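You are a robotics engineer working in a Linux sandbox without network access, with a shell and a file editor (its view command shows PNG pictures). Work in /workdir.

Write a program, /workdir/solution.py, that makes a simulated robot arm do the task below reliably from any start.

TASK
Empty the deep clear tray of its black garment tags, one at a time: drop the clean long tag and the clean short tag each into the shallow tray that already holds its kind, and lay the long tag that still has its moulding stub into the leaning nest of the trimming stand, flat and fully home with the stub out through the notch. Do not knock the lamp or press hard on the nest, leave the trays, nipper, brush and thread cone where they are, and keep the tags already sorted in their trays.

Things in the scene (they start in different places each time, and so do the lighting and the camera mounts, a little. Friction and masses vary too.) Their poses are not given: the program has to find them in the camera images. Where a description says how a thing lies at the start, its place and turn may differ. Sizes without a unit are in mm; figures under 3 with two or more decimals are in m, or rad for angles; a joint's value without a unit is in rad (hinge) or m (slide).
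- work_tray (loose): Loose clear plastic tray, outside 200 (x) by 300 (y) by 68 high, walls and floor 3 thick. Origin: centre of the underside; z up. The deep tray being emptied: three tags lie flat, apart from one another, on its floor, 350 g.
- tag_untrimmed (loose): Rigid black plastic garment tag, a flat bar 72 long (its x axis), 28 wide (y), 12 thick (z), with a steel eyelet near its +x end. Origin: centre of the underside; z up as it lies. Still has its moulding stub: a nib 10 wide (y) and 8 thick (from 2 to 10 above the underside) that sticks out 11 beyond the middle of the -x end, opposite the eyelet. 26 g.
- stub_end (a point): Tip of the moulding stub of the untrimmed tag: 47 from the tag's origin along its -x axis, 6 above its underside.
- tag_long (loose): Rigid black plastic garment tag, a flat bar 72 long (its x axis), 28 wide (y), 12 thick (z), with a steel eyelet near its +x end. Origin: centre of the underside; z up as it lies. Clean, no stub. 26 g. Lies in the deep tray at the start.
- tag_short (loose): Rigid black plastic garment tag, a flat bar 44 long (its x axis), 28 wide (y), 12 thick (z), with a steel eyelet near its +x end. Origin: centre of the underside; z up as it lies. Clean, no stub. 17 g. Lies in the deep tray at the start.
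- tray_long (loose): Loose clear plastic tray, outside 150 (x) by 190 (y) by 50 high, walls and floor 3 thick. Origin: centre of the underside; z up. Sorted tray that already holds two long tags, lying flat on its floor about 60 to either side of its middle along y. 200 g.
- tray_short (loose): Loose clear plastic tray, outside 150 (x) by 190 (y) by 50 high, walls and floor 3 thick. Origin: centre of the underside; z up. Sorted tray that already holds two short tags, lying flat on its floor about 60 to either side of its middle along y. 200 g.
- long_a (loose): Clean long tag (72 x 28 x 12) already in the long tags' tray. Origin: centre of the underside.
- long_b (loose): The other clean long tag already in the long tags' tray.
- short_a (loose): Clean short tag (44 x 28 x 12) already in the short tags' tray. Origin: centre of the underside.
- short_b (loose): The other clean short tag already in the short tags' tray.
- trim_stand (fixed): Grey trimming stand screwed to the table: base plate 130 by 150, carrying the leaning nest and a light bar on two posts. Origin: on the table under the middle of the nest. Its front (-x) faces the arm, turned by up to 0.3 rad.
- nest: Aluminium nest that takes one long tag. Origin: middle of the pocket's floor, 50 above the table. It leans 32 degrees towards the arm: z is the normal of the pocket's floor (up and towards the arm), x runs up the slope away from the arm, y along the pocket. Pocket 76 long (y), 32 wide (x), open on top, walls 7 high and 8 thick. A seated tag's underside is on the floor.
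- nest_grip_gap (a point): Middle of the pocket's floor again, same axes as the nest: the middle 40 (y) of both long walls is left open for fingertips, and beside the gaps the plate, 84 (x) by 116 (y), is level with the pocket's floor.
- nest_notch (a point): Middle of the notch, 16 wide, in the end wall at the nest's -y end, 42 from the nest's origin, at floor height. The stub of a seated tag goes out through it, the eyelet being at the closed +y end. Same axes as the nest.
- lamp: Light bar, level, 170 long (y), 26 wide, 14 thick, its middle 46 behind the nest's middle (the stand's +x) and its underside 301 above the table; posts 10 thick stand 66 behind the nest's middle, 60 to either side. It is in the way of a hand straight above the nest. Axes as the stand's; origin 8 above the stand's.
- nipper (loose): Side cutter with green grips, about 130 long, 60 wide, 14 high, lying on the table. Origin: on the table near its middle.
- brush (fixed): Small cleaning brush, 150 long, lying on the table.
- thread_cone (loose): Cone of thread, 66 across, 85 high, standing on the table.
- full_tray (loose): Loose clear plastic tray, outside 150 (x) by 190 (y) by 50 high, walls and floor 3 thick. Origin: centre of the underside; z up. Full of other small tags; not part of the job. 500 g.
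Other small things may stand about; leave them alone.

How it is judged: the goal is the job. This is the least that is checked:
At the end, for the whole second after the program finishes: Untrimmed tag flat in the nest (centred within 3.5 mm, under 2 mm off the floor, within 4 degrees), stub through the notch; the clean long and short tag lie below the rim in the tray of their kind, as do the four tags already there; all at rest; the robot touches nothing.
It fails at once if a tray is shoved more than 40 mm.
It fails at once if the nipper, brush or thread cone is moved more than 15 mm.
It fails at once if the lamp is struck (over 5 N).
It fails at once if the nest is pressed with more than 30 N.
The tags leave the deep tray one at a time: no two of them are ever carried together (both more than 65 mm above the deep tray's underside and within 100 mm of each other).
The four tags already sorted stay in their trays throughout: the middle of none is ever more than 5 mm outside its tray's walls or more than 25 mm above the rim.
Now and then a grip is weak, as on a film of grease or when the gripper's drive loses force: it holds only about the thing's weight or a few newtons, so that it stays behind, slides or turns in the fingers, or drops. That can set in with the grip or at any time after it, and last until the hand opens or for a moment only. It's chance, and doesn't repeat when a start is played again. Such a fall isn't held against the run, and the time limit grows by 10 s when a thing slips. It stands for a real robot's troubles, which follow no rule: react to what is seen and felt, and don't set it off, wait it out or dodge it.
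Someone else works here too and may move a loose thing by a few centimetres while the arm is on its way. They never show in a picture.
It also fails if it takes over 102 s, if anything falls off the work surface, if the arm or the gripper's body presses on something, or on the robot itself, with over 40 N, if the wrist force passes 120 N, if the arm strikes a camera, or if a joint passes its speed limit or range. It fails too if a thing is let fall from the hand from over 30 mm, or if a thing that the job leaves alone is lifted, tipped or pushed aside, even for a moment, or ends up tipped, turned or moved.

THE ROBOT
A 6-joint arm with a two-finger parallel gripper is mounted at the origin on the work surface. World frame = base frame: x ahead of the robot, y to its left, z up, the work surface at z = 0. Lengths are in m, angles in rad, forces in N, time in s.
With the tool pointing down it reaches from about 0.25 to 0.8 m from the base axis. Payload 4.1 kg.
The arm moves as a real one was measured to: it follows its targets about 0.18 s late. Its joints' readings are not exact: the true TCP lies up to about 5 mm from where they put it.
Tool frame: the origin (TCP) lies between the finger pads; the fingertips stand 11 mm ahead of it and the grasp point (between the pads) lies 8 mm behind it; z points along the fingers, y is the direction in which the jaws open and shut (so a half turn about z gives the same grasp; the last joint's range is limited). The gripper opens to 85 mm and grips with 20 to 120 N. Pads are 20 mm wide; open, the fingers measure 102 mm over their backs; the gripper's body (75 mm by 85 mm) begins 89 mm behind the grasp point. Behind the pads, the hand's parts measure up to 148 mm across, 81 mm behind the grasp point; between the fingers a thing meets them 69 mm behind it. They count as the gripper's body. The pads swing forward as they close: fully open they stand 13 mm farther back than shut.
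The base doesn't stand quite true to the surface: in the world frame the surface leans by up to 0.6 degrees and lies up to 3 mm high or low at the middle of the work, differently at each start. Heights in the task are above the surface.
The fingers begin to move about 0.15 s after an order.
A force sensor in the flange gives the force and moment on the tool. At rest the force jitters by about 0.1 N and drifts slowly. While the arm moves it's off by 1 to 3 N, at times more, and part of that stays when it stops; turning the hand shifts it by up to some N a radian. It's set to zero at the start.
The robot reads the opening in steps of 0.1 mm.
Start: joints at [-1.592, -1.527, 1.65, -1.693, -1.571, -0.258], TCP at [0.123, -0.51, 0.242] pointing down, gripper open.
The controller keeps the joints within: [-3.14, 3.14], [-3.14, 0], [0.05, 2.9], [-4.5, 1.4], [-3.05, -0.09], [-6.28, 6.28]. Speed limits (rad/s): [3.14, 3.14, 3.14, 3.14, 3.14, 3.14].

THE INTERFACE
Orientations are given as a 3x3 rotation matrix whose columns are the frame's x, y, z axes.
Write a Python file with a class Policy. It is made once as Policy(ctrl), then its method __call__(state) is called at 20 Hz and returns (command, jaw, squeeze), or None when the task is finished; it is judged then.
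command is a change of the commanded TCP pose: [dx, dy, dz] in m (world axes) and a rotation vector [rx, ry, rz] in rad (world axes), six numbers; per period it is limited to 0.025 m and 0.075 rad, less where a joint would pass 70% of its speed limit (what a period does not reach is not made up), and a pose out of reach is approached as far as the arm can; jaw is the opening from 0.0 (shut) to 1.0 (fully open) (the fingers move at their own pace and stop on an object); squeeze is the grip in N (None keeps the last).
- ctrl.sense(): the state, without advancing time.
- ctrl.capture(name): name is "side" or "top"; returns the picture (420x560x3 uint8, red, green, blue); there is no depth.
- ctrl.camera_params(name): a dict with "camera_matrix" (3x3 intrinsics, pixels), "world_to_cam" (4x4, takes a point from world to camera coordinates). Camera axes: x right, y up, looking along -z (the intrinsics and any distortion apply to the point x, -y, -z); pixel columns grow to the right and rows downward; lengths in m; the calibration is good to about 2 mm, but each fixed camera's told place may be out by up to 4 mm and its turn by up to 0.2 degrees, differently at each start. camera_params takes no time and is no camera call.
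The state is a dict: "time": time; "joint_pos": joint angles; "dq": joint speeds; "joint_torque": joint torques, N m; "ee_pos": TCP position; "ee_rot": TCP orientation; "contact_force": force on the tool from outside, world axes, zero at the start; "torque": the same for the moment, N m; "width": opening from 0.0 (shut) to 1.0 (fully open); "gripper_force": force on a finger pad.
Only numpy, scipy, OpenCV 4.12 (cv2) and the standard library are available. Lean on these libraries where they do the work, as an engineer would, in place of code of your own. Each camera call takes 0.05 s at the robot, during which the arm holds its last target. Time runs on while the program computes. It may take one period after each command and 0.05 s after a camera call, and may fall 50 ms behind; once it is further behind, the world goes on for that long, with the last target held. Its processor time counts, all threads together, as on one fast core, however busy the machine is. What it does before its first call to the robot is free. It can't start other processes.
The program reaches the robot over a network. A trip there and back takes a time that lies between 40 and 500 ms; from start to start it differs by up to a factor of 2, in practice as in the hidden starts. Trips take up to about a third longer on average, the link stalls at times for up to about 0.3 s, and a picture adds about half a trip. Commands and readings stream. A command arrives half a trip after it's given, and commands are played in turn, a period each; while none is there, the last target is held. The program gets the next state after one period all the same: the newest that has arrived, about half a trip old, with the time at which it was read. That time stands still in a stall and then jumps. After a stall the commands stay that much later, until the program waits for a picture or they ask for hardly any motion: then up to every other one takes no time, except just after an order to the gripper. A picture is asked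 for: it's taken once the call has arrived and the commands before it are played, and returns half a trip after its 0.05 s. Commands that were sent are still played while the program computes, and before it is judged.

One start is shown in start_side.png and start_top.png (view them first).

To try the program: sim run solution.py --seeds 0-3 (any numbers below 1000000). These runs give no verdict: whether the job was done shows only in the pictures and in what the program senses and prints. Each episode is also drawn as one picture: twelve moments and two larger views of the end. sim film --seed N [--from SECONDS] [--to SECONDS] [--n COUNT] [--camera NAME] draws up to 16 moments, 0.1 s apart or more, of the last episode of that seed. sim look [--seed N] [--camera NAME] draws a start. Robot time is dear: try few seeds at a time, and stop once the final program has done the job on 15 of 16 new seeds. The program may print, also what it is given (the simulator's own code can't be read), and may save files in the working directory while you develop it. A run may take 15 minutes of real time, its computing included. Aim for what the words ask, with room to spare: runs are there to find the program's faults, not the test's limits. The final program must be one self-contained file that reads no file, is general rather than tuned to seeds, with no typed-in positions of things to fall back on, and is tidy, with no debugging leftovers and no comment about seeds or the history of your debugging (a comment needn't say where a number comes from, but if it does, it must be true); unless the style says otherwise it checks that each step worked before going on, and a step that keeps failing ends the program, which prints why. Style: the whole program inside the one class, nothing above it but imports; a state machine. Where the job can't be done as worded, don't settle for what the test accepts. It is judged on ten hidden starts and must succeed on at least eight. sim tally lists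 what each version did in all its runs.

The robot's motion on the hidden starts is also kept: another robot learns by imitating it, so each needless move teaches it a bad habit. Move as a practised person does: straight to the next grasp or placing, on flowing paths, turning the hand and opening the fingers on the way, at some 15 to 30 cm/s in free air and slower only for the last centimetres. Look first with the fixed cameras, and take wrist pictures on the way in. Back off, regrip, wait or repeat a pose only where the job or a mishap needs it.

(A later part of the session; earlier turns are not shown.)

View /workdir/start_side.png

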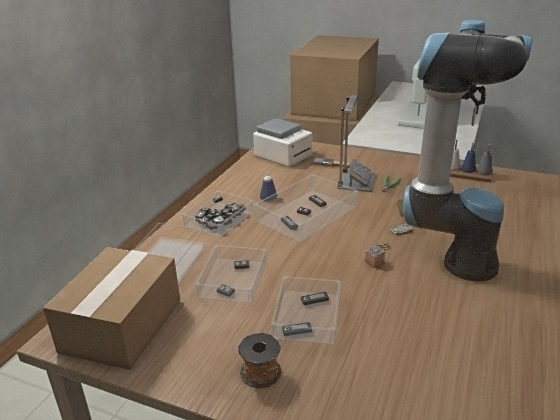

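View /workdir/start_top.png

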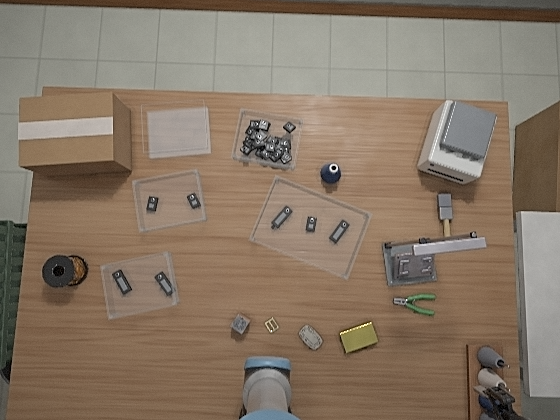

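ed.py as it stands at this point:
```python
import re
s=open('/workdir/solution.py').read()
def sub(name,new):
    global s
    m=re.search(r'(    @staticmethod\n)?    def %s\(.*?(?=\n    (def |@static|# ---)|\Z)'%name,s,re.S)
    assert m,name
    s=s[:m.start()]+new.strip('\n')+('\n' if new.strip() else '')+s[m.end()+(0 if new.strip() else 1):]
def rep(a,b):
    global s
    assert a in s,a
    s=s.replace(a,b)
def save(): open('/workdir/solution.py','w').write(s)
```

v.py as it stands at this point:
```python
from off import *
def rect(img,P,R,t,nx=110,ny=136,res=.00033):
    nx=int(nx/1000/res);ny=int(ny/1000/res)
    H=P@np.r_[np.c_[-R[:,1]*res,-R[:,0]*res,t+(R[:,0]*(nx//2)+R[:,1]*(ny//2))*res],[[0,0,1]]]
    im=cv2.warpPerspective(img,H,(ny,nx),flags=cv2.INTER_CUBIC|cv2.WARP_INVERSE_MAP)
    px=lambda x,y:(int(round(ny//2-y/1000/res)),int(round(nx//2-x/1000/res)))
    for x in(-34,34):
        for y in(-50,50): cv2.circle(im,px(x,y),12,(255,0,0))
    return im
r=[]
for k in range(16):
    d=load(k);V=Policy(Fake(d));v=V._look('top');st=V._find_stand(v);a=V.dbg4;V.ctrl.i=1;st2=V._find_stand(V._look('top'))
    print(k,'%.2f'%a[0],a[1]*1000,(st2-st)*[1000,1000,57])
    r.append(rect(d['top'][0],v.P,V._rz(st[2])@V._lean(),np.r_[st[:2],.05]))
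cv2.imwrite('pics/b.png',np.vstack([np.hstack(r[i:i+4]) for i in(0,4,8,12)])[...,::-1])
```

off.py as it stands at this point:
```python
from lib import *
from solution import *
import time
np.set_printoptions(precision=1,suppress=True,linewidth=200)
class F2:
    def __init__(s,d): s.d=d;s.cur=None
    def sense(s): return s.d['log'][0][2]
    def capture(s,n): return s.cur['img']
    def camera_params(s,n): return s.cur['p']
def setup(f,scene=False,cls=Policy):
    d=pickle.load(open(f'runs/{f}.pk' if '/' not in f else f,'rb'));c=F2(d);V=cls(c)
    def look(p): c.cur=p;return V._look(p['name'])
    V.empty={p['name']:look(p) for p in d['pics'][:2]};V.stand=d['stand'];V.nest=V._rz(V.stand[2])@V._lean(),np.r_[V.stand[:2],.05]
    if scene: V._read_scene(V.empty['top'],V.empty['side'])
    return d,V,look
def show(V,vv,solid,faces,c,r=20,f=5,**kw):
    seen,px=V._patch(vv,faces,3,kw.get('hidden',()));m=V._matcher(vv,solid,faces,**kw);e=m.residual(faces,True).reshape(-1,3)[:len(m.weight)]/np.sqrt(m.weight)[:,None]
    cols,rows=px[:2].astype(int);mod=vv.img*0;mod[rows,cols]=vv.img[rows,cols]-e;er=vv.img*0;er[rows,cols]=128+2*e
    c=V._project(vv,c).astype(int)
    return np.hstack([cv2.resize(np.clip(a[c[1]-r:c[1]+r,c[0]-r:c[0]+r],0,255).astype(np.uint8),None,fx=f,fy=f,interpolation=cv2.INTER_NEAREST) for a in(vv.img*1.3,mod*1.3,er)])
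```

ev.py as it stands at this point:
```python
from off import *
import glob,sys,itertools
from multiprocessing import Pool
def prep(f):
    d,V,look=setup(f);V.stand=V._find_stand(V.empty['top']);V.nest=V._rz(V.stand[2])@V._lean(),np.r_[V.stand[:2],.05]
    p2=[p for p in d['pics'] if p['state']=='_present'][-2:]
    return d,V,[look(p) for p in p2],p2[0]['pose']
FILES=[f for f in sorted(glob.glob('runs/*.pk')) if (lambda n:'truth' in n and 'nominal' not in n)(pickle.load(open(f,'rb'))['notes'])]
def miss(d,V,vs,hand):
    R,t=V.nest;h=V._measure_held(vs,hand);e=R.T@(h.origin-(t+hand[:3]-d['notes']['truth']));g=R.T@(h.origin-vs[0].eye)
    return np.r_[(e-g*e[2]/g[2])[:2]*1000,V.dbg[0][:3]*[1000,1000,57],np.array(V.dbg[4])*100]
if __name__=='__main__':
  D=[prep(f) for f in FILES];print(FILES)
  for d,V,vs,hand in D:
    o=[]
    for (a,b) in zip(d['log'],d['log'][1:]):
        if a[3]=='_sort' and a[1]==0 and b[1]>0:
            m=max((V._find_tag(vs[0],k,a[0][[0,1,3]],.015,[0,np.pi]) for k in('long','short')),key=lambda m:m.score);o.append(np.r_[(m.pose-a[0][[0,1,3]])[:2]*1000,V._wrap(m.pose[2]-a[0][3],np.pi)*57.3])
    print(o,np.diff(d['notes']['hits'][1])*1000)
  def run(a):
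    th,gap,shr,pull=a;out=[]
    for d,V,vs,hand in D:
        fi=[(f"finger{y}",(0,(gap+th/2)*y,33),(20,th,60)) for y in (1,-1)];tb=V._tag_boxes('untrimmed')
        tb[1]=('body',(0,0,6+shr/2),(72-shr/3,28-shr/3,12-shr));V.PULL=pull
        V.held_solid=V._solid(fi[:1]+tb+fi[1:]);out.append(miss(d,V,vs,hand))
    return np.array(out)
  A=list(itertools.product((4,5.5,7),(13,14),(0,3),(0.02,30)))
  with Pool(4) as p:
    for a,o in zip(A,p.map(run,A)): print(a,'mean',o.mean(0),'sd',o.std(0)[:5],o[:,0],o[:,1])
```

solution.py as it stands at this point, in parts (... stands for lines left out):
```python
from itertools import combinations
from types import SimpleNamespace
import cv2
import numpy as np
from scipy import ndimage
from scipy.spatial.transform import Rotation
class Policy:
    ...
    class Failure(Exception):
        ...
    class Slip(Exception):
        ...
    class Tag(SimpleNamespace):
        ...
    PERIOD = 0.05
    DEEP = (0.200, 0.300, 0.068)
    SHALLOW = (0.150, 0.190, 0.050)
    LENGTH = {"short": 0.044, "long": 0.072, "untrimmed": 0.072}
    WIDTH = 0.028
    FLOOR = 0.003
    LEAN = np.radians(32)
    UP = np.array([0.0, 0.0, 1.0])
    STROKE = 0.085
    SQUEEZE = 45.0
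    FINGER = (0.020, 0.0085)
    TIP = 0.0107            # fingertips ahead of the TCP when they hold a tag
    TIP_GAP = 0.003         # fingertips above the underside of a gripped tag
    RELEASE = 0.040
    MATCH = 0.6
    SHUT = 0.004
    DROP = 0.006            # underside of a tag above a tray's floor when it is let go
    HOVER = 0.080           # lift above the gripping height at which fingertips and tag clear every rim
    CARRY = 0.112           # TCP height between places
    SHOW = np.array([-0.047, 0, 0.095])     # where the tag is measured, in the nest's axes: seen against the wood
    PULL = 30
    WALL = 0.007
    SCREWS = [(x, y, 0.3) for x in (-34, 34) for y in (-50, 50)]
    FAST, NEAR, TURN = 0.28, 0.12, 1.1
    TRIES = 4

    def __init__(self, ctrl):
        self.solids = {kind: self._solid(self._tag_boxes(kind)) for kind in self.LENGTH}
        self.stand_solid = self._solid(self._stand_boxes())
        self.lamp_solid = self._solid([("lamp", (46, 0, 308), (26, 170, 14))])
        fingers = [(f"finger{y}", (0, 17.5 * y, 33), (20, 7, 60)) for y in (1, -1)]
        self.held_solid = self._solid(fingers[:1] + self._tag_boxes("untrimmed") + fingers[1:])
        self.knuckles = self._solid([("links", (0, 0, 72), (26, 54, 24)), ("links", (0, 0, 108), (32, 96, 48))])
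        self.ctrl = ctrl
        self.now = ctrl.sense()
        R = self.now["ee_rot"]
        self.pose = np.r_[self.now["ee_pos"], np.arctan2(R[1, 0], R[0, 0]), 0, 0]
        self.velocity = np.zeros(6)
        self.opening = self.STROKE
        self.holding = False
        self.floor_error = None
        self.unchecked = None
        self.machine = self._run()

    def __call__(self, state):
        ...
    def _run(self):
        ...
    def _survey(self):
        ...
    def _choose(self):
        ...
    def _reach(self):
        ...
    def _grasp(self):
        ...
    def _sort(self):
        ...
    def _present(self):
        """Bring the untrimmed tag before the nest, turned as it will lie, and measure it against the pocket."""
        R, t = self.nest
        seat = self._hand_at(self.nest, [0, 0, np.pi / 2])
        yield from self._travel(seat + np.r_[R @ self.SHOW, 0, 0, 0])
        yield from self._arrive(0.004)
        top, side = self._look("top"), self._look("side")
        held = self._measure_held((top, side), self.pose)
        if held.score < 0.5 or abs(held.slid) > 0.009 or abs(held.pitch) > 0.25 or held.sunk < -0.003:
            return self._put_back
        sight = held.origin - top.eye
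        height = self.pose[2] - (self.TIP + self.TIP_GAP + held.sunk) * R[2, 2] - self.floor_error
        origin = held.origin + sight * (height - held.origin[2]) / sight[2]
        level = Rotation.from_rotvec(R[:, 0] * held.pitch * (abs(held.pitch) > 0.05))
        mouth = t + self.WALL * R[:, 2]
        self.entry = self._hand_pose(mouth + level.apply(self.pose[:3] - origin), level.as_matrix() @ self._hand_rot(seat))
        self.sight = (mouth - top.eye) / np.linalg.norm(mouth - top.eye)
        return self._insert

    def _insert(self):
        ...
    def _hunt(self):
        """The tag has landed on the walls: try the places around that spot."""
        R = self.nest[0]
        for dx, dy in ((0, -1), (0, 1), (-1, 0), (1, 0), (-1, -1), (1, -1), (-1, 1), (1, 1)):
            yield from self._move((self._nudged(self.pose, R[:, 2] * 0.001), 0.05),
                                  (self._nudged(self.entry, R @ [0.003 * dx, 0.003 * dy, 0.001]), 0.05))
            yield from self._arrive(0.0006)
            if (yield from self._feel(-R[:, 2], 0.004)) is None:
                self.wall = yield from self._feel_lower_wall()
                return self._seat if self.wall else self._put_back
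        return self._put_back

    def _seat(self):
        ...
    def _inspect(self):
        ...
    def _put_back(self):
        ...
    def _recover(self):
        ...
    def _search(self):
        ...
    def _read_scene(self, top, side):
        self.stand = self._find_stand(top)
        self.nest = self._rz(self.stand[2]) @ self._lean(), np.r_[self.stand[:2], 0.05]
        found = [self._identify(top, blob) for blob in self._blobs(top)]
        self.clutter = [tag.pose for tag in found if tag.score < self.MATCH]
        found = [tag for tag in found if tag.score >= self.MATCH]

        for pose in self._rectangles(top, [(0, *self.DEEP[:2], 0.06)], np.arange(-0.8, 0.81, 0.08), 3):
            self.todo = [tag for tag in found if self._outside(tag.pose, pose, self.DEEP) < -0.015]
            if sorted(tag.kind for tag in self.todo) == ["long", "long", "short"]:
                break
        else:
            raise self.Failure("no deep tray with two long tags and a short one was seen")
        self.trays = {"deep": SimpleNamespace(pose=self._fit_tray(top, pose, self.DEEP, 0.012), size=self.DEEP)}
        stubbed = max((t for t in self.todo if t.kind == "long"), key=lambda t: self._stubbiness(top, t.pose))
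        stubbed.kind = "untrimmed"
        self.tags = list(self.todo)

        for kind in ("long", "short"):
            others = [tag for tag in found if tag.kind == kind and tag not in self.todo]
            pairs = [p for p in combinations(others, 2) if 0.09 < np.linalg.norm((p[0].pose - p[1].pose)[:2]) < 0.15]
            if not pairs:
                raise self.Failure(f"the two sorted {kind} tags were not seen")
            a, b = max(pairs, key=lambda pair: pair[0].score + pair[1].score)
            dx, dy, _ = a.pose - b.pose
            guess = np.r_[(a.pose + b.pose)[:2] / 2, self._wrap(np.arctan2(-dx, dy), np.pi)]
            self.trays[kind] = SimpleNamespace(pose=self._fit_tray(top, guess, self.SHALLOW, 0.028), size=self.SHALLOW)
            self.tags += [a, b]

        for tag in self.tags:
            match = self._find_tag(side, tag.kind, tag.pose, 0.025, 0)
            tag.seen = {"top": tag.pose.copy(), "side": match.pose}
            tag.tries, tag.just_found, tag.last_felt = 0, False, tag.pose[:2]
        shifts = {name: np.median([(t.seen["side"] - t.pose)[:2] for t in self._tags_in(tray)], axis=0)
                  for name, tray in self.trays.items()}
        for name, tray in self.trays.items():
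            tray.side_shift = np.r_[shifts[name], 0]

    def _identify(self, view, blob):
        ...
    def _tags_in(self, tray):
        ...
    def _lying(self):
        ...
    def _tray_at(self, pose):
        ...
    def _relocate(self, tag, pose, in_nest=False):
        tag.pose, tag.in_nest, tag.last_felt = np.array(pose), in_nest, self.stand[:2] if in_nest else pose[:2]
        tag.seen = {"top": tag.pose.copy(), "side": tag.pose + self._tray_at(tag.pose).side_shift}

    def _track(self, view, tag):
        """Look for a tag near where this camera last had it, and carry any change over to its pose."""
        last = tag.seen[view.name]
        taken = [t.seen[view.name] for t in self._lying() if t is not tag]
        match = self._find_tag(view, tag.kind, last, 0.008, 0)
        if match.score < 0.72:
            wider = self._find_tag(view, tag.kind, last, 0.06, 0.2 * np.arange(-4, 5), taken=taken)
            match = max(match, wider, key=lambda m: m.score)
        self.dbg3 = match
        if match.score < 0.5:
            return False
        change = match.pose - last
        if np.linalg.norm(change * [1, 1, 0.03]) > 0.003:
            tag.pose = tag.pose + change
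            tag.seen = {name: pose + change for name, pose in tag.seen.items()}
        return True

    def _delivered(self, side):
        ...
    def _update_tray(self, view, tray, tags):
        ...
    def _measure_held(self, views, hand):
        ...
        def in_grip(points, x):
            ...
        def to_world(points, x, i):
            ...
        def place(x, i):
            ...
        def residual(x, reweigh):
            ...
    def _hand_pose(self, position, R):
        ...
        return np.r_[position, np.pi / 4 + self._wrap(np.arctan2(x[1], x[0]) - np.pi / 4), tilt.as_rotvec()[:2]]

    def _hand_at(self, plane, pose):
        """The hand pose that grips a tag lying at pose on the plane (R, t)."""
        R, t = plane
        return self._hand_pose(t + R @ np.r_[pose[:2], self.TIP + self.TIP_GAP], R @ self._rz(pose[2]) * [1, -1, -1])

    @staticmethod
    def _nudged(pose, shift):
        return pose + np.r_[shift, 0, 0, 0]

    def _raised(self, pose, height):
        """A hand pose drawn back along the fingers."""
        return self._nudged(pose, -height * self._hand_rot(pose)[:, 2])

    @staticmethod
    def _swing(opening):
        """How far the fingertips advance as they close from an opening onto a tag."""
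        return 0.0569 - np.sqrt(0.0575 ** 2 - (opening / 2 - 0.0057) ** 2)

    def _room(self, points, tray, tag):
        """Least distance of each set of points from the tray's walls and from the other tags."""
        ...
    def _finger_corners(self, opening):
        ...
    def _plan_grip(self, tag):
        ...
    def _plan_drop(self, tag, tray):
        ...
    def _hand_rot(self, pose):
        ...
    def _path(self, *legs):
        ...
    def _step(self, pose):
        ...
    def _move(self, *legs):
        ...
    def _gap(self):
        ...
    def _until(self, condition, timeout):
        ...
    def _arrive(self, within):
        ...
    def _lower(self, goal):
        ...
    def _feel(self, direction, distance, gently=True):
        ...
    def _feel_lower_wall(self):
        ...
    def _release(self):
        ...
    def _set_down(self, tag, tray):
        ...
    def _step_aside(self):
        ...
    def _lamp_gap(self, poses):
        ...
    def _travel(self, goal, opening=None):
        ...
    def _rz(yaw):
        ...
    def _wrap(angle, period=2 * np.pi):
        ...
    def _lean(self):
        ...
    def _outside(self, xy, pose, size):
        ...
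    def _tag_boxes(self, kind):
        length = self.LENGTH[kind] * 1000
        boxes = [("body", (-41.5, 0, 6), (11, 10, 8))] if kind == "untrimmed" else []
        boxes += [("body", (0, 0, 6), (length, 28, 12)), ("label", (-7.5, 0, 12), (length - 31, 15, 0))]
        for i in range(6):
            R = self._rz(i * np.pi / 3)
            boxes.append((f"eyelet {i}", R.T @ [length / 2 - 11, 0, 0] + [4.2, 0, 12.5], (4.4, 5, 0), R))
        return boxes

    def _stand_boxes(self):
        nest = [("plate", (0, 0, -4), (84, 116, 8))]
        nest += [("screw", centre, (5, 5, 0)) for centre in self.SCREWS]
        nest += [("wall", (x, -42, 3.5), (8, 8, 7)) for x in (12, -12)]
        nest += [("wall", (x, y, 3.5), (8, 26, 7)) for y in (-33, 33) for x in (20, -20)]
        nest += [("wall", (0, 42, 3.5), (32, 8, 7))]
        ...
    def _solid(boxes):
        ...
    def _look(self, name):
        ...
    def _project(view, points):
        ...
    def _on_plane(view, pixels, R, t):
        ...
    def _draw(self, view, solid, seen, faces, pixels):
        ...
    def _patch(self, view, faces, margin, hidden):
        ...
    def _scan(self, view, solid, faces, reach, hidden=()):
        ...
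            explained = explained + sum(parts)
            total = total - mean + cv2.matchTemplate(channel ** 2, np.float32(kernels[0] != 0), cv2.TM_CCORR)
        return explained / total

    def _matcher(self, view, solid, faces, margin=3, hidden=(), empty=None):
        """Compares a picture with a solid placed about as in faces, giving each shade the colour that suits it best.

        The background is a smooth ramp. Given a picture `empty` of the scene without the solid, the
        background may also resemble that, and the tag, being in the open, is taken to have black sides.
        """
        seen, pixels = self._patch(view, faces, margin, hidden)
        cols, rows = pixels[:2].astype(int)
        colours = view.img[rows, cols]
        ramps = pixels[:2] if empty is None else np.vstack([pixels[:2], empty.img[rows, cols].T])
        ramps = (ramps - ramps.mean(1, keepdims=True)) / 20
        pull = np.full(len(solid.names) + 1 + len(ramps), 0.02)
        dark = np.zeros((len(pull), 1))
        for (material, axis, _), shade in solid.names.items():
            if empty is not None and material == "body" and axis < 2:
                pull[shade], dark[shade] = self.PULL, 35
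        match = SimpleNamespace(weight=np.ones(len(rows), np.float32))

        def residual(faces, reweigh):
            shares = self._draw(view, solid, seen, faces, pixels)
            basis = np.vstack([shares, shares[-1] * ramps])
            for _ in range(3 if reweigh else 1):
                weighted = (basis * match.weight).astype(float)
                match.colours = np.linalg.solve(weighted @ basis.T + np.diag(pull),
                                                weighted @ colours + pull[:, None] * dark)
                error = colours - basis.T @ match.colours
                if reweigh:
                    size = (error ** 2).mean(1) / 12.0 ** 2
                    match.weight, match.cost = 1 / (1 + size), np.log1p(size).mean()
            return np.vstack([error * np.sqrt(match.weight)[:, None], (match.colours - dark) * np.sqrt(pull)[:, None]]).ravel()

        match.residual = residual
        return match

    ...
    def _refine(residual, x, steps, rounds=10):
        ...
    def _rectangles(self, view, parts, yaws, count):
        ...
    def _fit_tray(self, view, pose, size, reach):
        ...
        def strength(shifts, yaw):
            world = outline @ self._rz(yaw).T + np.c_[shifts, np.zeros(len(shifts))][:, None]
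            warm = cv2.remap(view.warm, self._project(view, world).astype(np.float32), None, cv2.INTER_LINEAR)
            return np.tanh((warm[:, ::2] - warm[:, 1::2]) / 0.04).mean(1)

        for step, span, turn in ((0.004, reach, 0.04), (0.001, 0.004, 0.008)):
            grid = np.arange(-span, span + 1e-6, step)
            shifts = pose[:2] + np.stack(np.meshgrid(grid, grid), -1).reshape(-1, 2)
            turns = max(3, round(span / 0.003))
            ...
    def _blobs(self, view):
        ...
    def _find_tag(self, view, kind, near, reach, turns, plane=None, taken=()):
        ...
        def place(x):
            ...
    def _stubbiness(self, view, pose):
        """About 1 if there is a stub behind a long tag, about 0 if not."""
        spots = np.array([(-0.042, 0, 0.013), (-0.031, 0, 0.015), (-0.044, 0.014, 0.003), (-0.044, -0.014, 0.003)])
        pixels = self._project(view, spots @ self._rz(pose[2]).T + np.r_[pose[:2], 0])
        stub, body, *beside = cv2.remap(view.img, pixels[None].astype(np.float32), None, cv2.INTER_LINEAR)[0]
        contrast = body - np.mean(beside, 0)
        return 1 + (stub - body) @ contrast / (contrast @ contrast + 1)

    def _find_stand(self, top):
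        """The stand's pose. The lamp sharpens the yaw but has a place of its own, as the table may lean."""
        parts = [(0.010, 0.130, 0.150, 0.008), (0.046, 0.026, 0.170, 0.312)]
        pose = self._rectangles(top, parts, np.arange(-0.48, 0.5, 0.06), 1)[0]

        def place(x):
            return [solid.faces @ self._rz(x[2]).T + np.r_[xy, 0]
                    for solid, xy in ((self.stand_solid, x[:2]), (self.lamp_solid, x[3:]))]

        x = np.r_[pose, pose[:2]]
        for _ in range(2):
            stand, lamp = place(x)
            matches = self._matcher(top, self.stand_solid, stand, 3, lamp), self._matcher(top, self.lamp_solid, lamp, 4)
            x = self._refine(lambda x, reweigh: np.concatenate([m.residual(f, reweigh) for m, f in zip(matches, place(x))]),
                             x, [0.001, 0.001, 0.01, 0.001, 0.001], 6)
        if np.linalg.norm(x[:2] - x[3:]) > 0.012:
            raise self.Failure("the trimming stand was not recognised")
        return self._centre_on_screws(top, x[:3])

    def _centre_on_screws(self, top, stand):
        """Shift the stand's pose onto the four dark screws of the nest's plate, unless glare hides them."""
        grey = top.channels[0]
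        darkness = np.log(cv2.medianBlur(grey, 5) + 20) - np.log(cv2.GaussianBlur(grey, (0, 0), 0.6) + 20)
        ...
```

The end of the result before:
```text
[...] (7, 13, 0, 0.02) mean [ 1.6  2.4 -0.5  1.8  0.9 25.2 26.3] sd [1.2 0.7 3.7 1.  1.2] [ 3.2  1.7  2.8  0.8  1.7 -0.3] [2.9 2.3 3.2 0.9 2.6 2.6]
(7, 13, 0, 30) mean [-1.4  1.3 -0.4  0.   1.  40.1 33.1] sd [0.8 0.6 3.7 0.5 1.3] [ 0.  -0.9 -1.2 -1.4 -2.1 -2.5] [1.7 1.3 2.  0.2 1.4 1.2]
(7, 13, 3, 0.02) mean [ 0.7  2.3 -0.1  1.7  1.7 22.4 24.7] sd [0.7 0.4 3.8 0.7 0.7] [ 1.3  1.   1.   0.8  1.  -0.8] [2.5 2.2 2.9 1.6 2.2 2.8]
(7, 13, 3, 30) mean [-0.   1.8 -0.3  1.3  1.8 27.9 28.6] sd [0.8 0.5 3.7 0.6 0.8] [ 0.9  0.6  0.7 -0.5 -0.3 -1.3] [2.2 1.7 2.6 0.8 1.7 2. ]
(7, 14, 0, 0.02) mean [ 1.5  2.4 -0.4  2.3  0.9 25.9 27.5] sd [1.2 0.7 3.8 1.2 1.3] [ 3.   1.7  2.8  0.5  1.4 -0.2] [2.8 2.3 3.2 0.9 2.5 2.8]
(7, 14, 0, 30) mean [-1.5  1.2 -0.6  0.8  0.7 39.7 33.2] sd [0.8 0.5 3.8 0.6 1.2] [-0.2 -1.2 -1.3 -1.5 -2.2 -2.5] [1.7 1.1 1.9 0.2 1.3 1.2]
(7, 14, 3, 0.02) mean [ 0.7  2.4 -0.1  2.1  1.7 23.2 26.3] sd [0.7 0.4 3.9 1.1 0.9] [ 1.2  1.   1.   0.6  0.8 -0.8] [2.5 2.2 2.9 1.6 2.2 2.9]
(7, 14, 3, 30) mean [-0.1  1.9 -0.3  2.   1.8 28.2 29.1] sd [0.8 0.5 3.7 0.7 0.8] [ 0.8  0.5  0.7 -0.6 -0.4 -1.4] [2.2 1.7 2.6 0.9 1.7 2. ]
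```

```bash
cd /workdir; python3 - <<'E'
from ed import *
rep('''("body", (0, 0, 6), (length, 28, 12))''','''("body", (0, 0, 7.5), (length - 1, 27, 9))''')
rep('''(0, 17.5 * y, 33), (20, 7, 60))''','''(0, 15.75 * y, 33), (20, 4.5, 60))''')
rep('''        pull = np.full(len(solid.names) + 1 + len(ramps), 0.02)
        dark = np.zeros((len(pull), 1))
        for (material, axis, _), shade in solid.names.items():
            if empty is not None and material == "body" and axis < 2:
                pull[shade], dark[shade] = self.PULL, 35
''','')
rep('''np.linalg.solve(weighted @ basis.T + np.diag(pull),
                                                weighted @ colours + pull[:, None] * dark)''','''np.linalg.solve(weighted @ basis.T + 0.02 * np.eye(len(basis)), weighted @ colours)''')
rep('''np.vstack([error * np.sqrt(match.weight)[:, None], (match.colours - dark) * np.sqrt(pull)[:, None]]).ravel()''','''(error * np.sqrt(match.weight)[:, None]).ravel()''')
rep('''The background is a smooth ramp. Given a picture `empty` of the scene without the solid, the
        background may also resemble that, and the tag, being in the open, is taken to have black sides.''','''The background is a smooth ramp, plus a likeness of the picture `empty` taken without the solid, if given.''')
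rep("    PULL = 30\n","")
save()
E
cat > v.py <<'E'
from ev import *
for f in FILES:
    d,V,vs,hand=prep(f);m=miss(d,V,vs,hand);x,fa,hid,_,_=V.dbg;top=vs[0];R,t=V.nest
    c=fa[0][6:12].mean((0,1));mt=V._matcher(top,V.held_solid,fa[0],3,hid[0],V.empty['top'])
    pl=lambda z:(fa[0]-c)@Rotation.from_rotvec(R[:,2]*z[2]).as_matrix().T+c+R[:,:2]@z[:2]
    z=V._refine(lambda z,r:mt.residual(pl(z),r),[0,0,0],[.001,.001,.02])
    best=[]
    for dy in np.radians(np.arange(-2,2.1,.25)): V._centre_on_screws(V.empty['top'],V.stand+[0,0,dy]);best.append(V.dbg4[0])
    g=V._find_tag(V._look('top') if V.ctrl.__setattr__('cur',d['pics'][-1]) is None else 0,'untrimmed',np.array([0,0,np.pi/2]),.008,0,V.nest)
    st=[l[2] for l in d['log'] if l[3]=='_insert'][-1]
    print(f,m,'yaw',round(z[2]*57.3,1),'screw yaw',np.argmax(best)*.25-2,'final',g.pose*[1000,1000,57.3],np.diff(d['notes']['hits'][1])*1000,Rotation.from_matrix(R.T@st['ee_rot']@np.diag([1,-1,-1])@V._rz(-np.pi/2)).as_rotvec()*57.3)
E
OMP_NUM_THREADS=1 python3 v.py
```

```text
runs/46534091.pk [ 1.4  2.4  5.1  0.9  2.5 30.6 15.7] yaw -1.2 screw yaw -1.5 final [-1.4  1.3 88.7] [4.3] [-0.  0. -0.]
runs/51943099.pk [ 1.2  2.2 -0.4 -0.5  2.2 15.6 32. ] yaw -1.3 screw yaw 0.75 final [-0.9  0.9 89.7] [2.5] [-0.2  0.  -0.2]
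runs/53802516.pk [ 1.4  2.9  0.1 -0.5  1.5 22.9 19.6] yaw -0.9 screw yaw 0.25 final [-0.8  1.5 89.9] [4.1] [-0.  -0.1  0. ]
runs/55952417.pk [ 1.1  1.6 -4.7  0.3  1.6 25.8 34. ] yaw -1.2 screw yaw -0.25 final [-0.9  0.5 90.3] [2.6] [-0.  0. -0.]
runs/59522331.pk [ 1.1  2.2 -3.2  0.5  1.6 18.7 25.6] yaw -0.8 screw yaw 0.75 final [-1.   0.5 91.6] [1.9] [-0.  -0.1  0. ]
runs/62962671.pk [-0.4  3.3  6.1  0.  -0.7 19.5 28.3] yaw -0.2 screw yaw 0.0 final [-1.  -0.9 90.9] [3.9] [-0. -0.  0.]
```

```bash
cd /workdir; cat > v.py <<'E'
from off import *
np.set_printoptions(precision=2)
for k in range(16):
    d=load(k);V=Policy(Fake(d));v=V._look('top');st=V._find_stand(v);o=[]
    pl=lambda x:V.lamp_solid.faces@V._rz(x[2]).T+[x[0],x[1],0]
    for dy in(-.03,.03):
        x=st+[0,0,dy]
        for _ in range(3): m=V._matcher(v,V.lamp_solid,pl(x),4);x=V._refine(lambda x,r:m.residual(pl(x),r),x,[.001,.001,.01],10)
        o.append(x[2]-st[2])
    best=[]
    for dy in np.radians(np.arange(-2,2.1,.125)): V._centre_on_screws(v,st+[0,0,dy]);best.append(V.dbg4[0])
    # edge profiles
    def edge(x0,z,half,img):
        ys=np.linspace(-half,half,12);xs=np.arange(-.009,.009,.0003);pts=np.stack(np.broadcast_arrays(x0+xs[None],ys[:,None],z),-1)@V._rz(st[2]).T+[st[0],st[1],0]
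        u=V._project(v,pts);p=ndimage.map_coordinates(img,[u[...,1],u[...,0]],order=2);g=np.abs(np.gradient(p,axis=1))**2;c=(g*xs).sum(1)/g.sum(1)
        from scipy.stats import theilslopes
        return -theilslopes(c,ys)[0]*57.3
    print(k,'lamp',np.array(o)*57.3,'screws',np.argmax(best)*.125-2,'front warm %.2f lamp front %.2f back %.2f'%(edge(-.055,.008,.068,v.warm),edge(.033,.31,.078,v.channels[0]),edge(.059,.315,.078,v.channels[0])))
E
OMP_NUM_THREADS=1 python3 v.py
```

```text
0 lamp [0.01 0.11] screws -0.125 front warm -0.11 lamp front 0.57 back 0.11
1 lamp [-1.75 -0.21] screws -1.375 front warm -0.95 lamp front -0.55 back -1.30
2 lamp [0.15 0.16] screws -0.25 front warm -0.11 lamp front -0.12 back -0.06
3 lamp [1.2  1.21] screws 0.75 front warm 0.72 lamp front 1.15 back 0.16
4 lamp [0.05 0.08] screws 0.125 front warm -0.47 lamp front 0.21 back 0.28
5 lamp [0.07 1.02] screws 0.25 front warm 0.23 lamp front 0.28 back -0.25
6 lamp [-0.21  0.51] screws 0.625 front warm 0.24 lamp front 1.16 back 0.50
7 lamp [0.12 0.2 ] screws -0.125 front warm 0.52 lamp front 0.03 back 0.33
8 lamp [-0.02 -0.02] screws 0.5 front warm 0.48 lamp front 0.58 back 0.25
9 lamp [-1.22  0.07] screws -1.125 front warm -0.80 lamp front -1.01 back -0.95
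10 lamp [-1.91  0.26] screws -1.375 front warm -1.67 lamp front -1.42 back -1.57
11 lamp [0.13 0.14] screws 0.0 front warm -0.49 lamp front -0.47 back -0.42
12 lamp [0.04 0.06] screws 0.375 front warm 0.38 lamp front 0.58 back 0.35
13 lamp [-0.89  0.75] screws 0.125 front warm 0.05 lamp front -0.04 back -0.24
14 lamp [0.3  0.35] screws 0.25 front warm 0.12 lamp front 0.53 back -0.23
15 lamp [-1.89 -0.39] screws -2.0 front warm -1.48 lamp front -1.76 back -1.85
```

```bash
cd /workdir; python3 - <<'E'
from ed import *
sub('_stand_boxes','')
rep('''        self.stand_solid = self._solid(self._stand_boxes())
        self.lamp_solid = self._solid([("lamp", (46, 0, 308), (26, 170, 14))])
''','')
sub('_find_stand','''
    def _find_stand(self, top):
        """The stand's pose: its place from the base plate's outline, its yaw from the long edges."""
        parts = [(0.010, *self.BASE), (0.046, 0.026, 0.170, 0.312)]
        pose = self._rectangles(top, parts, np.arange(-0.48, 0.5, 0.06), 1)[0]
        yaws = pose[2] + np.arange(-0.12, 0.12, 0.003)
        sharpness = 0
        for x, z, image in ((-0.055, 0.008, top.warm * 300), (0.033, 0.31, top.channels[0]), (0.059, 0.315, top.channels[0])):
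            strip = np.mgrid[x - 0.012:x + 0.012:0.001, -0.072:0.073:0.006, z:z + 1].reshape(3, -1).T
            points = np.array([strip @ self._rz(yaw).T for yaw in yaws]) + np.r_[pose[:2], 0]
            steps = np.diff(self._sample(top, image, points).reshape(len(yaws), -1, 25), axis=1).mean(2)
            energy = (steps ** 2).sum(1)
            sharpness = sharpness + energy / energy.max()
        yaw = yaws[ndimage.gaussian_filter1d(sharpness, 2).argmax()]
        ahead = 0.010 * self._rz(yaw)[:, 0]
        base = self._fit_outline(top, np.r_[pose[:2], yaw] + ahead, self.BASE, 0.008, turning=False)
        return base - ahead
''')
sub('_centre_on_screws','''
    def _find_nest(self, *tops):
        """The nest's frame, centred on the four dark screws of its plate unless glare hides them."""
        R, t = self._rz(self.stand[2]) @ self._lean(), np.r_[self.stand[:2], 0.05]
        shifts = np.mgrid[-0.006:0.0061:0.0002, -0.006:0.0061:0.0002, :1].reshape(3, -1).T
        screws = np.array([(x, y, 0) for x in (-0.034, 0.034) for y in (-0.05, 0.05)]) @ R.T + t
        score = 0
        for top in tops:
            grey = top.channels[0] + 20
            darkness = np.log(cv2.medianBlur(grey, 5) / cv2.GaussianBlur(grey, (0, 0), 0.6))
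            score = score + np.tanh(self._sample(top, darkness, screws[:, None] + shifts) / 0.4).mean(0) / len(tops)
        self.dbg4 = score.max(), shifts[score.argmax()]
        return R, t + shifts[score.argmax()] * (score.max() > 0.08)
''')
rep('''self.nest = self._rz(self.stand[2]) @ self._lean(), np.r_[self.stand[:2], 0.05]''','''self.nest = self._find_nest(top)''')
rep("    SCREWS = [(x, y, 0.3) for x in (-34, 34) for y in (-50, 50)]\n","")
rep("    LENGTH =","    BASE = (0.130, 0.150, 0.008)\n    LENGTH =")
s=__import__('ed');s.s=s.s.replace('_fit_tray','_fit_outline')
rep('''def _fit_outline(self, view, pose, size, reach):
        """Refine a tray's pose on the step in warmth along its outline."""''','''def _fit_outline(self, view, pose, size, reach, turning=True):
        """Refine the pose of a tray or plate on the step in warmth along its outline."""''')
rep("turns = max(3, round(span / 0.003))","turns = max(3, round(span / 0.003)) * turning")
rep('''            warm = cv2.remap(view.warm, self._project(view, world).astype(np.float32), None, cv2.INTER_LINEAR)
''','''            warm = self._sample(view, view.warm, world)
''')
rep('''        pixels = self._project(view, spots @ self._rz(pose[2]).T + np.r_[pose[:2], 0])
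        stub, body, *beside = cv2.remap(view.img, pixels[None].astype(np.float32), None, cv2.INTER_LINEAR)[0]
''','''        stub, body, *beside = self._sample(view, view.img, spots[None] @ self._rz(pose[2]).T + np.r_[pose[:2], 0])[0]
''')
rep('''    @staticmethod
    def _on_plane''','''    def _sample(self, view, image, points):
        """An image's values at a two-dimensional array of world points."""
        return cv2.remap(image, self._project(view, points).astype(np.float32), None, cv2.INTER_CUBIC)

    @staticmethod
    def _on_plane''')
rep('''        held = self._measure_held((top, side), self.pose)
''','''        R, t = self.nest = self._find_nest(self.empty["top"], top)
        held = self._measure_held((top, side), self.pose)
''')
rep('''        R, t = self.nest
        seat = self._hand_at(self.nest, [0, 0, np.pi / 2])
        yield from self._travel(seat + np.r_[R @ self.SHOW, 0, 0, 0])''','''        seat = self._hand_at(self.nest, [0, 0, np.pi / 2])
        yield from self._travel(self._nudged(seat, self.nest[0] @ self.SHOW))''')
save()
E
python3 - <<'E'
s=open('/workdir/ev.py').read()
s=s.replace("V.nest=V._rz(V.stand[2])@V._lean(),np.r_[V.stand[:2],.05]\n","\n").replace("    return d,V,[look","    V.nest=V._find_nest(V.empty['top'],look(p2[0]))\n    return d,V,[look")
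open('/workdir/ev.py','w').write(s)
E
cat > v.py <<'E'
from ev import *
np.set_printoptions(precision=2)
for k in range(16):
    d=load(k);V=Policy(Fake(d));v=V._look('top');t=time.time();st=V.stand=V._find_stand(v);V._find_nest(v);t=time.time()-t;a=V.dbg4
    best=[]
    for dy in np.radians(np.arange(-2,2.1,.125)): V.stand=st+[0,0,dy];V._find_nest(v);best.append(V.dbg4[0])
    print(k,'%.2f'%a[0],a[1]*1000,'screw yaw',np.argmax(best)*.125-2,round(t,2))
for f in FILES:
    d,V,vs,hand=prep(f);print(f,miss(d,V,vs,hand),V.dbg4[0],V.dbg[3])
E
OMP_NUM_THREADS=1 python3 v.py
```

```text
0 0.56 [-2.2 -2.   0. ] screw yaw -0.25 0.1
1 0.56 [2.2 0.  0. ] screw yaw -0.375 0.11
2 0.49 [-0.4 -1.   0. ] screw yaw -0.25 0.08
3 0.52 [ 0. -2.  0.] screw yaw 0.125 0.1
4 0.12 [ 0.  -0.8  0. ] screw yaw 0.25 0.1
5 0.50 [ 2.8 -0.8  0. ] screw yaw 0.375 0.12
6 0.45 [0.6 0.2 0. ] screw yaw 0.0 0.12
7 0.53 [-2.8 -1.6  0. ] screw yaw -0.25 0.1
8 0.45 [-0.4  0.6  0. ] screw yaw 0.375 0.12
9 0.56 [2.6 0.6 0. ] screw yaw -0.375 0.1
10 0.51 [2.4 1.2 0. ] screw yaw 0.25 0.11
11 0.45 [2.6 2.2 0. ] screw yaw 0.375 0.1
12 0.56 [-0.2  1.8  0. ] screw yaw 0.0 0.09
13 0.52 [1. 0. 0.] screw yaw 0.25 0.09
14 0.52 [0.2 1.2 0. ] screw yaw 0.0 0.1
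15 0.34 [1.6 0.8 0. ] screw yaw -0.125 0.09
runs/46534091.pk [ 1.5   2.41  5.12  0.89  2.49 30.63 15.72] 0.55637103 [np.float32(0.77834177), np.float32(0.6147262)]
runs/51943099.pk [ 1.19  2.17 -0.39 -0.47  2.19 15.59 32.05] 0.4509334 [np.float32(0.81031686), np.float32(0.75345165)]
runs/53802516.pk [ 1.49  2.81  0.12 -0.49  1.48 22.91 19.59] 0.5055349 [np.float32(0.8530856), np.float32(0.67409563)]
runs/55952417.pk [ 1.16  1.83 -4.67  0.26  1.56 25.77 33.97] 0.45379236 [np.float32(0.81320775), np.float32(0.759775)]
runs/59522331.pk [ 1.09  2.12 -3.19  0.47  1.64 18.68 25.63] 0.5213586 [np.float32(0.8891828), np.float32(0.6927695)]
runs/62962671.pk [-0.27  3.71  6.1   0.   -0.66 19.54 28.35] 0.22365633 [np.float32(0.7842171), np.float32(0.7245977)]
```

```bash
cd /workdir; python3 - <<'E'
from ed import *
rep("        sight = held.origin - top.eye\n","        origin = held.origin - R @ self.SIGHT_BIAS\n        sight = origin - top.eye\n")
rep("origin = held.origin + sight * (height - held.origin[2]) / sight[2]","origin += sight * (height - origin[2]) / sight[2]")
rep("    WALL =","    SIGHT_BIAS = np.array([0.0011, 0.0024, 0])  # mean error of that measurement, found by touching the walls\n    WALL =")
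rep("(abs(held.pitch) > 0.05)","(abs(held.pitch) > 0.08)")
rep('''        match = self._find_tag(view, tag.kind, last, 0.008, 0)
        if match.score < 0.72:''','''        match = self._find_tag(view, tag.kind, last, 0.012, 0)
        if match.score < tag.usual_score[view.name] - 0.06:''')
rep('''            tag.tries,''','''            tag.usual_score = {"top": tag.score, "side": match.score}
            tag.tries,''')
rep('''self._tray_at(tag.pose).side_shift}
''','''self._tray_at(tag.pose).side_shift}
        tag.usual_score = {"top": 0.78, "side": 0.75}
''')
rep('''        for dx, dy in ((0, -1), (0, 1), (-1, 0), (1, 0), (-1, -1), (1, -1), (-1, 1), (1, 1)):''','''        for dx, dy in ((1, 0), (-1, 0), (0, -1), (0, 1), (1, -1), (-1, 1), (-1, -1), (1, 1)):''')
rep("[0.003 * dx, 0.003 * dy, 0.001]","[0.0025 * dx, 0.003 * dy, 0.001]")
save()
E
cat solution.py dev_base.py dev_probe.py > dev.py; sim run dev.py --seeds 7-14 | grep -v drawn
```

```text
seed 7: ran (37.12 s, 0.94 s of it while the program computed)
  peaks (forces smoothed over 0.04 s; joint_speed as a share of its limit): {'wrist_N': 21.16, 'joint_speed': 0.53}
  printed:
      held [-0.3 -0.1 -1.1] [1.6 1.8 1.1] [92.8 78.1] grip 51
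      feel _insert [-0.5 -0.2 -0.8] [-2.1 -1.2 -4.3] F[4.2 0.1 0.5]
      feel _seat [ 0. -0. -1.] [-1.  -1.3 -8.3] F[-1.2  1.8  9.2]
      walls y,x [-1.4  2.8 -0.9  3.1] MISS [ 0.8 -0.2] depth -1.3 grip 51
       _inspect True [-0.7  0.2 90. ] 0.69 l61
    Done: the clean tags are sorted and the untrimmed tag is seated.
      weak _present 22.2-22.3 4.0
    49763037 survey@0.0 choose@0.0 reach(l)@0.0 grasp@3.9 sort@7.5 choose@11.1 reach(s)@11.1 grasp@13.0 sort@14.5 choose@17.8 reach(u)@17.8 grasp@19.1 present@20.7 insert@23.1 seat@27.2 inspect@35.6 choose@35.6 floor -2.0 drift [ 13.9   1.3 -11.8]
seed 8: ran (41.43 s, 1.55 s of it while the program computed)
  peaks (forces smoothed over 0.04 s; joint_speed as a share of its limit): {'wrist_N': 21.68, 'joint_speed': 0.42}
  printed:
      held [ 1.5 -3.4 -1.3] [-0.6  1.1  1.2] [71.1 70.6] grip 46
      feel _insert [-0.4 -0.2 -0.9] [-1.6 -1.6 -7.8] F[-0.2  0.6  2.8]
      feel _insert [-1. -0.  0.] [-1.3 -1.5 -6.4] F[ 2.6 -0.5 -0.5]
      feel _seat [ 0.  0. -1.] [-0.3 -1.7 -7.9] F[-0.6 -0.2  2.3]
      walls y,x [-1.2  2.6 -0.5  2.4] MISS [ 1.  -0.9] depth -0.9 grip 46
       _inspect True [-0.8  0.6 91.3] 0.83 l88
    Done: the clean tags are sorted and the untrimmed tag is seated.
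    66452204 survey@0.0 choose@0.0 reach(l)@0.0 grasp@4.8 sort@8.7 choose@12.3 reach(s)@12.3 grasp@14.0 sort@15.6 choose@18.6 reach(u)@18.6 grasp@20.7 present@22.4 insert@24.8 seat@32.0 inspect@39.8 choose@39.8 floor -3.3 drift [11.5 -0.4 -9.3]
seed 9: ran (38.36 s, 1.5 s of it while the program computed)
  peaks (forces smoothed over 0.04 s; joint_speed as a share of its limit): {'wrist_N': 24.15, 'joint_speed': 0.44}
  printed:
      held [ 3.5 -3.7 -3.1] [-3.   1.   2.2] [86.9 63. ] grip 46
      feel _insert [-0.5 -0.3 -0.8] [-2.  -1.6 -4.6] F[3.1 1.3 0.5]
      feel _seat [ 0. -0. -1.] [-1.1 -1.2 -6.7] F[-0.4  0.4  2.5]
      walls y,x [-0.4  3.7 -0.6  3.2] MISS [0.  0.3] depth 0.3 grip 46
       _inspect True [-0.8  1.8 89.6] 0.60 l85
    Done: the clean tags are sorted and the untrimmed tag is seated.
    56603515 survey@0.0 choose@0.0 reach(s)@0.0 grasp@4.0 sort@7.7 choose@11.3 reach(l)@11.3 grasp@13.1 sort@14.6 choose@18.0 reach(u)@18.0 grasp@20.4 present@22.1 insert@24.9 seat@29.0 inspect@36.8 choose@36.8 floor -2.8 drift [ 13.9   1.6 -11.7]
seed 10: ran (40.43 s, 1.32 s of it while the program computed)
  peaks (forces smoothed over 0.04 s; joint_speed as a share of its limit): {'wrist_N': 24.44, 'joint_speed': 0.57}
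  printed:
      held [-0.4 -2.7  0.5] [-2.4 -0.2  2.2] [81.3 41.8] grip 46
      feel _insert [-0.5 -0.3 -0.8] [-1.5 -1.2 -2.9] F[3.6 0.5 0.4]
      feel _seat [ 0. -0. -1.] [-0.5 -1.2 -7. ] F[-0.7  0.9  4. ]
      walls y,x [-0.7  3.2 -0.8  2.6] MISS [0.4 0.1] depth 0.0 grip 46
       _inspect True [-1.1  1.2 89.7] 0.72 l53
    Done: the clean tags are sorted and the untrimmed tag is seated.
    42404490 survey@0.0 choose@0.0 reach(s)@0.0 grasp@3.7 sort@7.4 choose@11.5 reach(l)@11.5 grasp@13.8 sort@15.6 choose@19.2 reach(u)@19.2 grasp@21.0 present@22.8 insert@25.6 seat@29.8 inspect@38.7 choose@38.8 floor -0.8 drift [10.5 -1.  -8.9]
seed 11: ran (40.43 s, 1.13 s of it while the program computed)
  peaks (forces smoothed over 0.04 s; joint_speed as a share of its limit): {'wrist_N': 30.76, 'joint_speed': 0.55}
  printed:
      track 14.2 side short True [0. 0. 0.] 0.62
      held [-3.5  3.8  1.2] [4.8 2.  0.2] [77.4 86.2] grip 46
      feel _insert [-0.5 -0.3 -0.8] [-1.4 -0.9 -2.7] F[4.2 0.6 0.1]
      feel _seat [ 0. -0. -1.] [-0.4 -0.8 -7.5] F[-1.2  1.2  7.7]
      walls y,x [-0.6  3.5 -0.8  2.9] MISS [1.  0.8] depth -0.5 grip 46
       _inspect True [-1.1  0.3 90.2] 0.75 l46
    Done: the clean tags are sorted and the untrimmed tag is seated.
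    42163663 survey@0.0 choose@0.0 reach(l)@0.0 grasp@3.7 sort@8.0 choose@12.1 reach(s)@12.1 grasp@14.2 sort@15.9 choose@19.2 reach(u)@19.2 grasp@21.0 present@22.8 insert@25.6 seat@29.8 inspect@38.8 choose@38.8 floor -5.4 drift [ 13.    0.9 -11.2]
seed 12: ran (38.02 s, 1.11 s of it while the program computed)
  peaks (forces smoothed over 0.04 s; joint_speed as a share of its limit): {'wrist_N': 30.39, 'joint_speed': 0.47}
  printed:
      track 12.6 side long True [  7.2 -10.7  -1.6] 0.77
      held [ 0.1  3.5 -0.8] [2.4 0.3 1. ] [87.6 81.5] grip 45
      feel _insert [-0.5 -0.3 -0.8] [-0.3 -0.4 -1.1] F[3.3 0.3 1.1]
      feel _seat [ 0.  0. -1.] [ 0.7 -0.3 -6.3] F[-0.8  1.1  6.7]
      walls y,x [-0.5  3.5 -0.8  3. ] MISS [1.4 0.9] depth 0.7 grip 45
       _inspect True [-0.1  0.2 90. ] 0.58 l70
    Done: the clean tags are sorted and the untrimmed tag is seated.
    47663450 survey@0.0 choose@0.0 reach(l)@0.0 grasp@3.7 sort@7.4 choose@10.9 reach(s)@10.9 grasp@12.6 sort@14.2 choose@17.5 reach(u)@17.5 grasp@19.9 present@21.6 insert@24.1 seat@27.8 inspect@36.4 choose@36.5 floor -1.9 drift [11.4  0.  -9.5]
seed 13: ran (37.84 s, 1.28 s of it while the program computed)
  peaks (forces smoothed over 0.04 s; joint_speed as a share of its limit): {'wrist_N': 22.84, 'joint_speed': 0.42}
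  printed:
      track 16.0 side short True [0. 0. 0.] 0.61
      held [ 2.8 -3.  -1.7] [-3.   0.1  2. ] [80.8 82.2] grip 46
      feel _insert [-0.4 -0.2 -0.9] [-2.5 -1.6 -6.9] F[2.8 0.2 1.7]
      feel _seat [ 0.  0. -1.] [-1.6 -1.6 -7.3] F[-0.7  0.3  3.1]
      walls y,x [-1.   3.1 -0.7  3.1] MISS [-0.2 -0.5] depth -0.3 grip 46
       _inspect True [-0.7  0.8 91. ] 0.70 l60
    Done: the clean tags are sorted and the untrimmed tag is seated.
    64052580 survey@0.0 choose@0.0 reach(l)@0.0 grasp@4.2 sort@7.7 choose@11.0 reach(s)@11.0 grasp@12.4 sort@13.9 choose@17.4 reach(u)@17.4 grasp@20.0 present@21.6 insert@24.3 seat@28.8 inspect@36.3 choose@36.3 floor -2.4 drift [ 13.2   0.3 -10.7]
seed 14: ran (39.09 s, 0.92 s of it while the program computed)
  peaks (forces smoothed over 0.04 s; joint_speed as a share of its limit): {'wrist_N': 31.44, 'joint_speed': 0.55}
  printed:
      held [-1.1  4.9 -0.2] [3.  0.3 0.3] [88.  65.4] grip 46
      feel _insert [-0.4 -0.2 -0.9] [-0.8 -0.9 -3.6] F[2.  1.4 1.4]
      feel _seat [-0. -0. -1.] [ 0.  -0.3 -5.9] F[-1.9  1.6  9.4]
      walls y,x [-0.5  3.4 -0.3  3. ] MISS [0.8 0.9] depth 1.1 grip 46
       _inspect True [-0.5  0.8 91. ] 0.46 l69
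    Done: the clean tags are sorted and the untrimmed tag is seated.
    54633024 survey@0.0 choose@0.0 reach(s)@0.0 grasp@3.9 sort@7.7 choose@11.6 reach(l)@11.6 grasp@13.5 sort@15.2 choose@18.9 reach(u)@18.9 grasp@20.9 present@22.6 insert@25.1 seat@29.6 inspect@37.5 choose@37.5 floor -2.9 drift [ 12.2  -2.1 -10. ]
8 run
```

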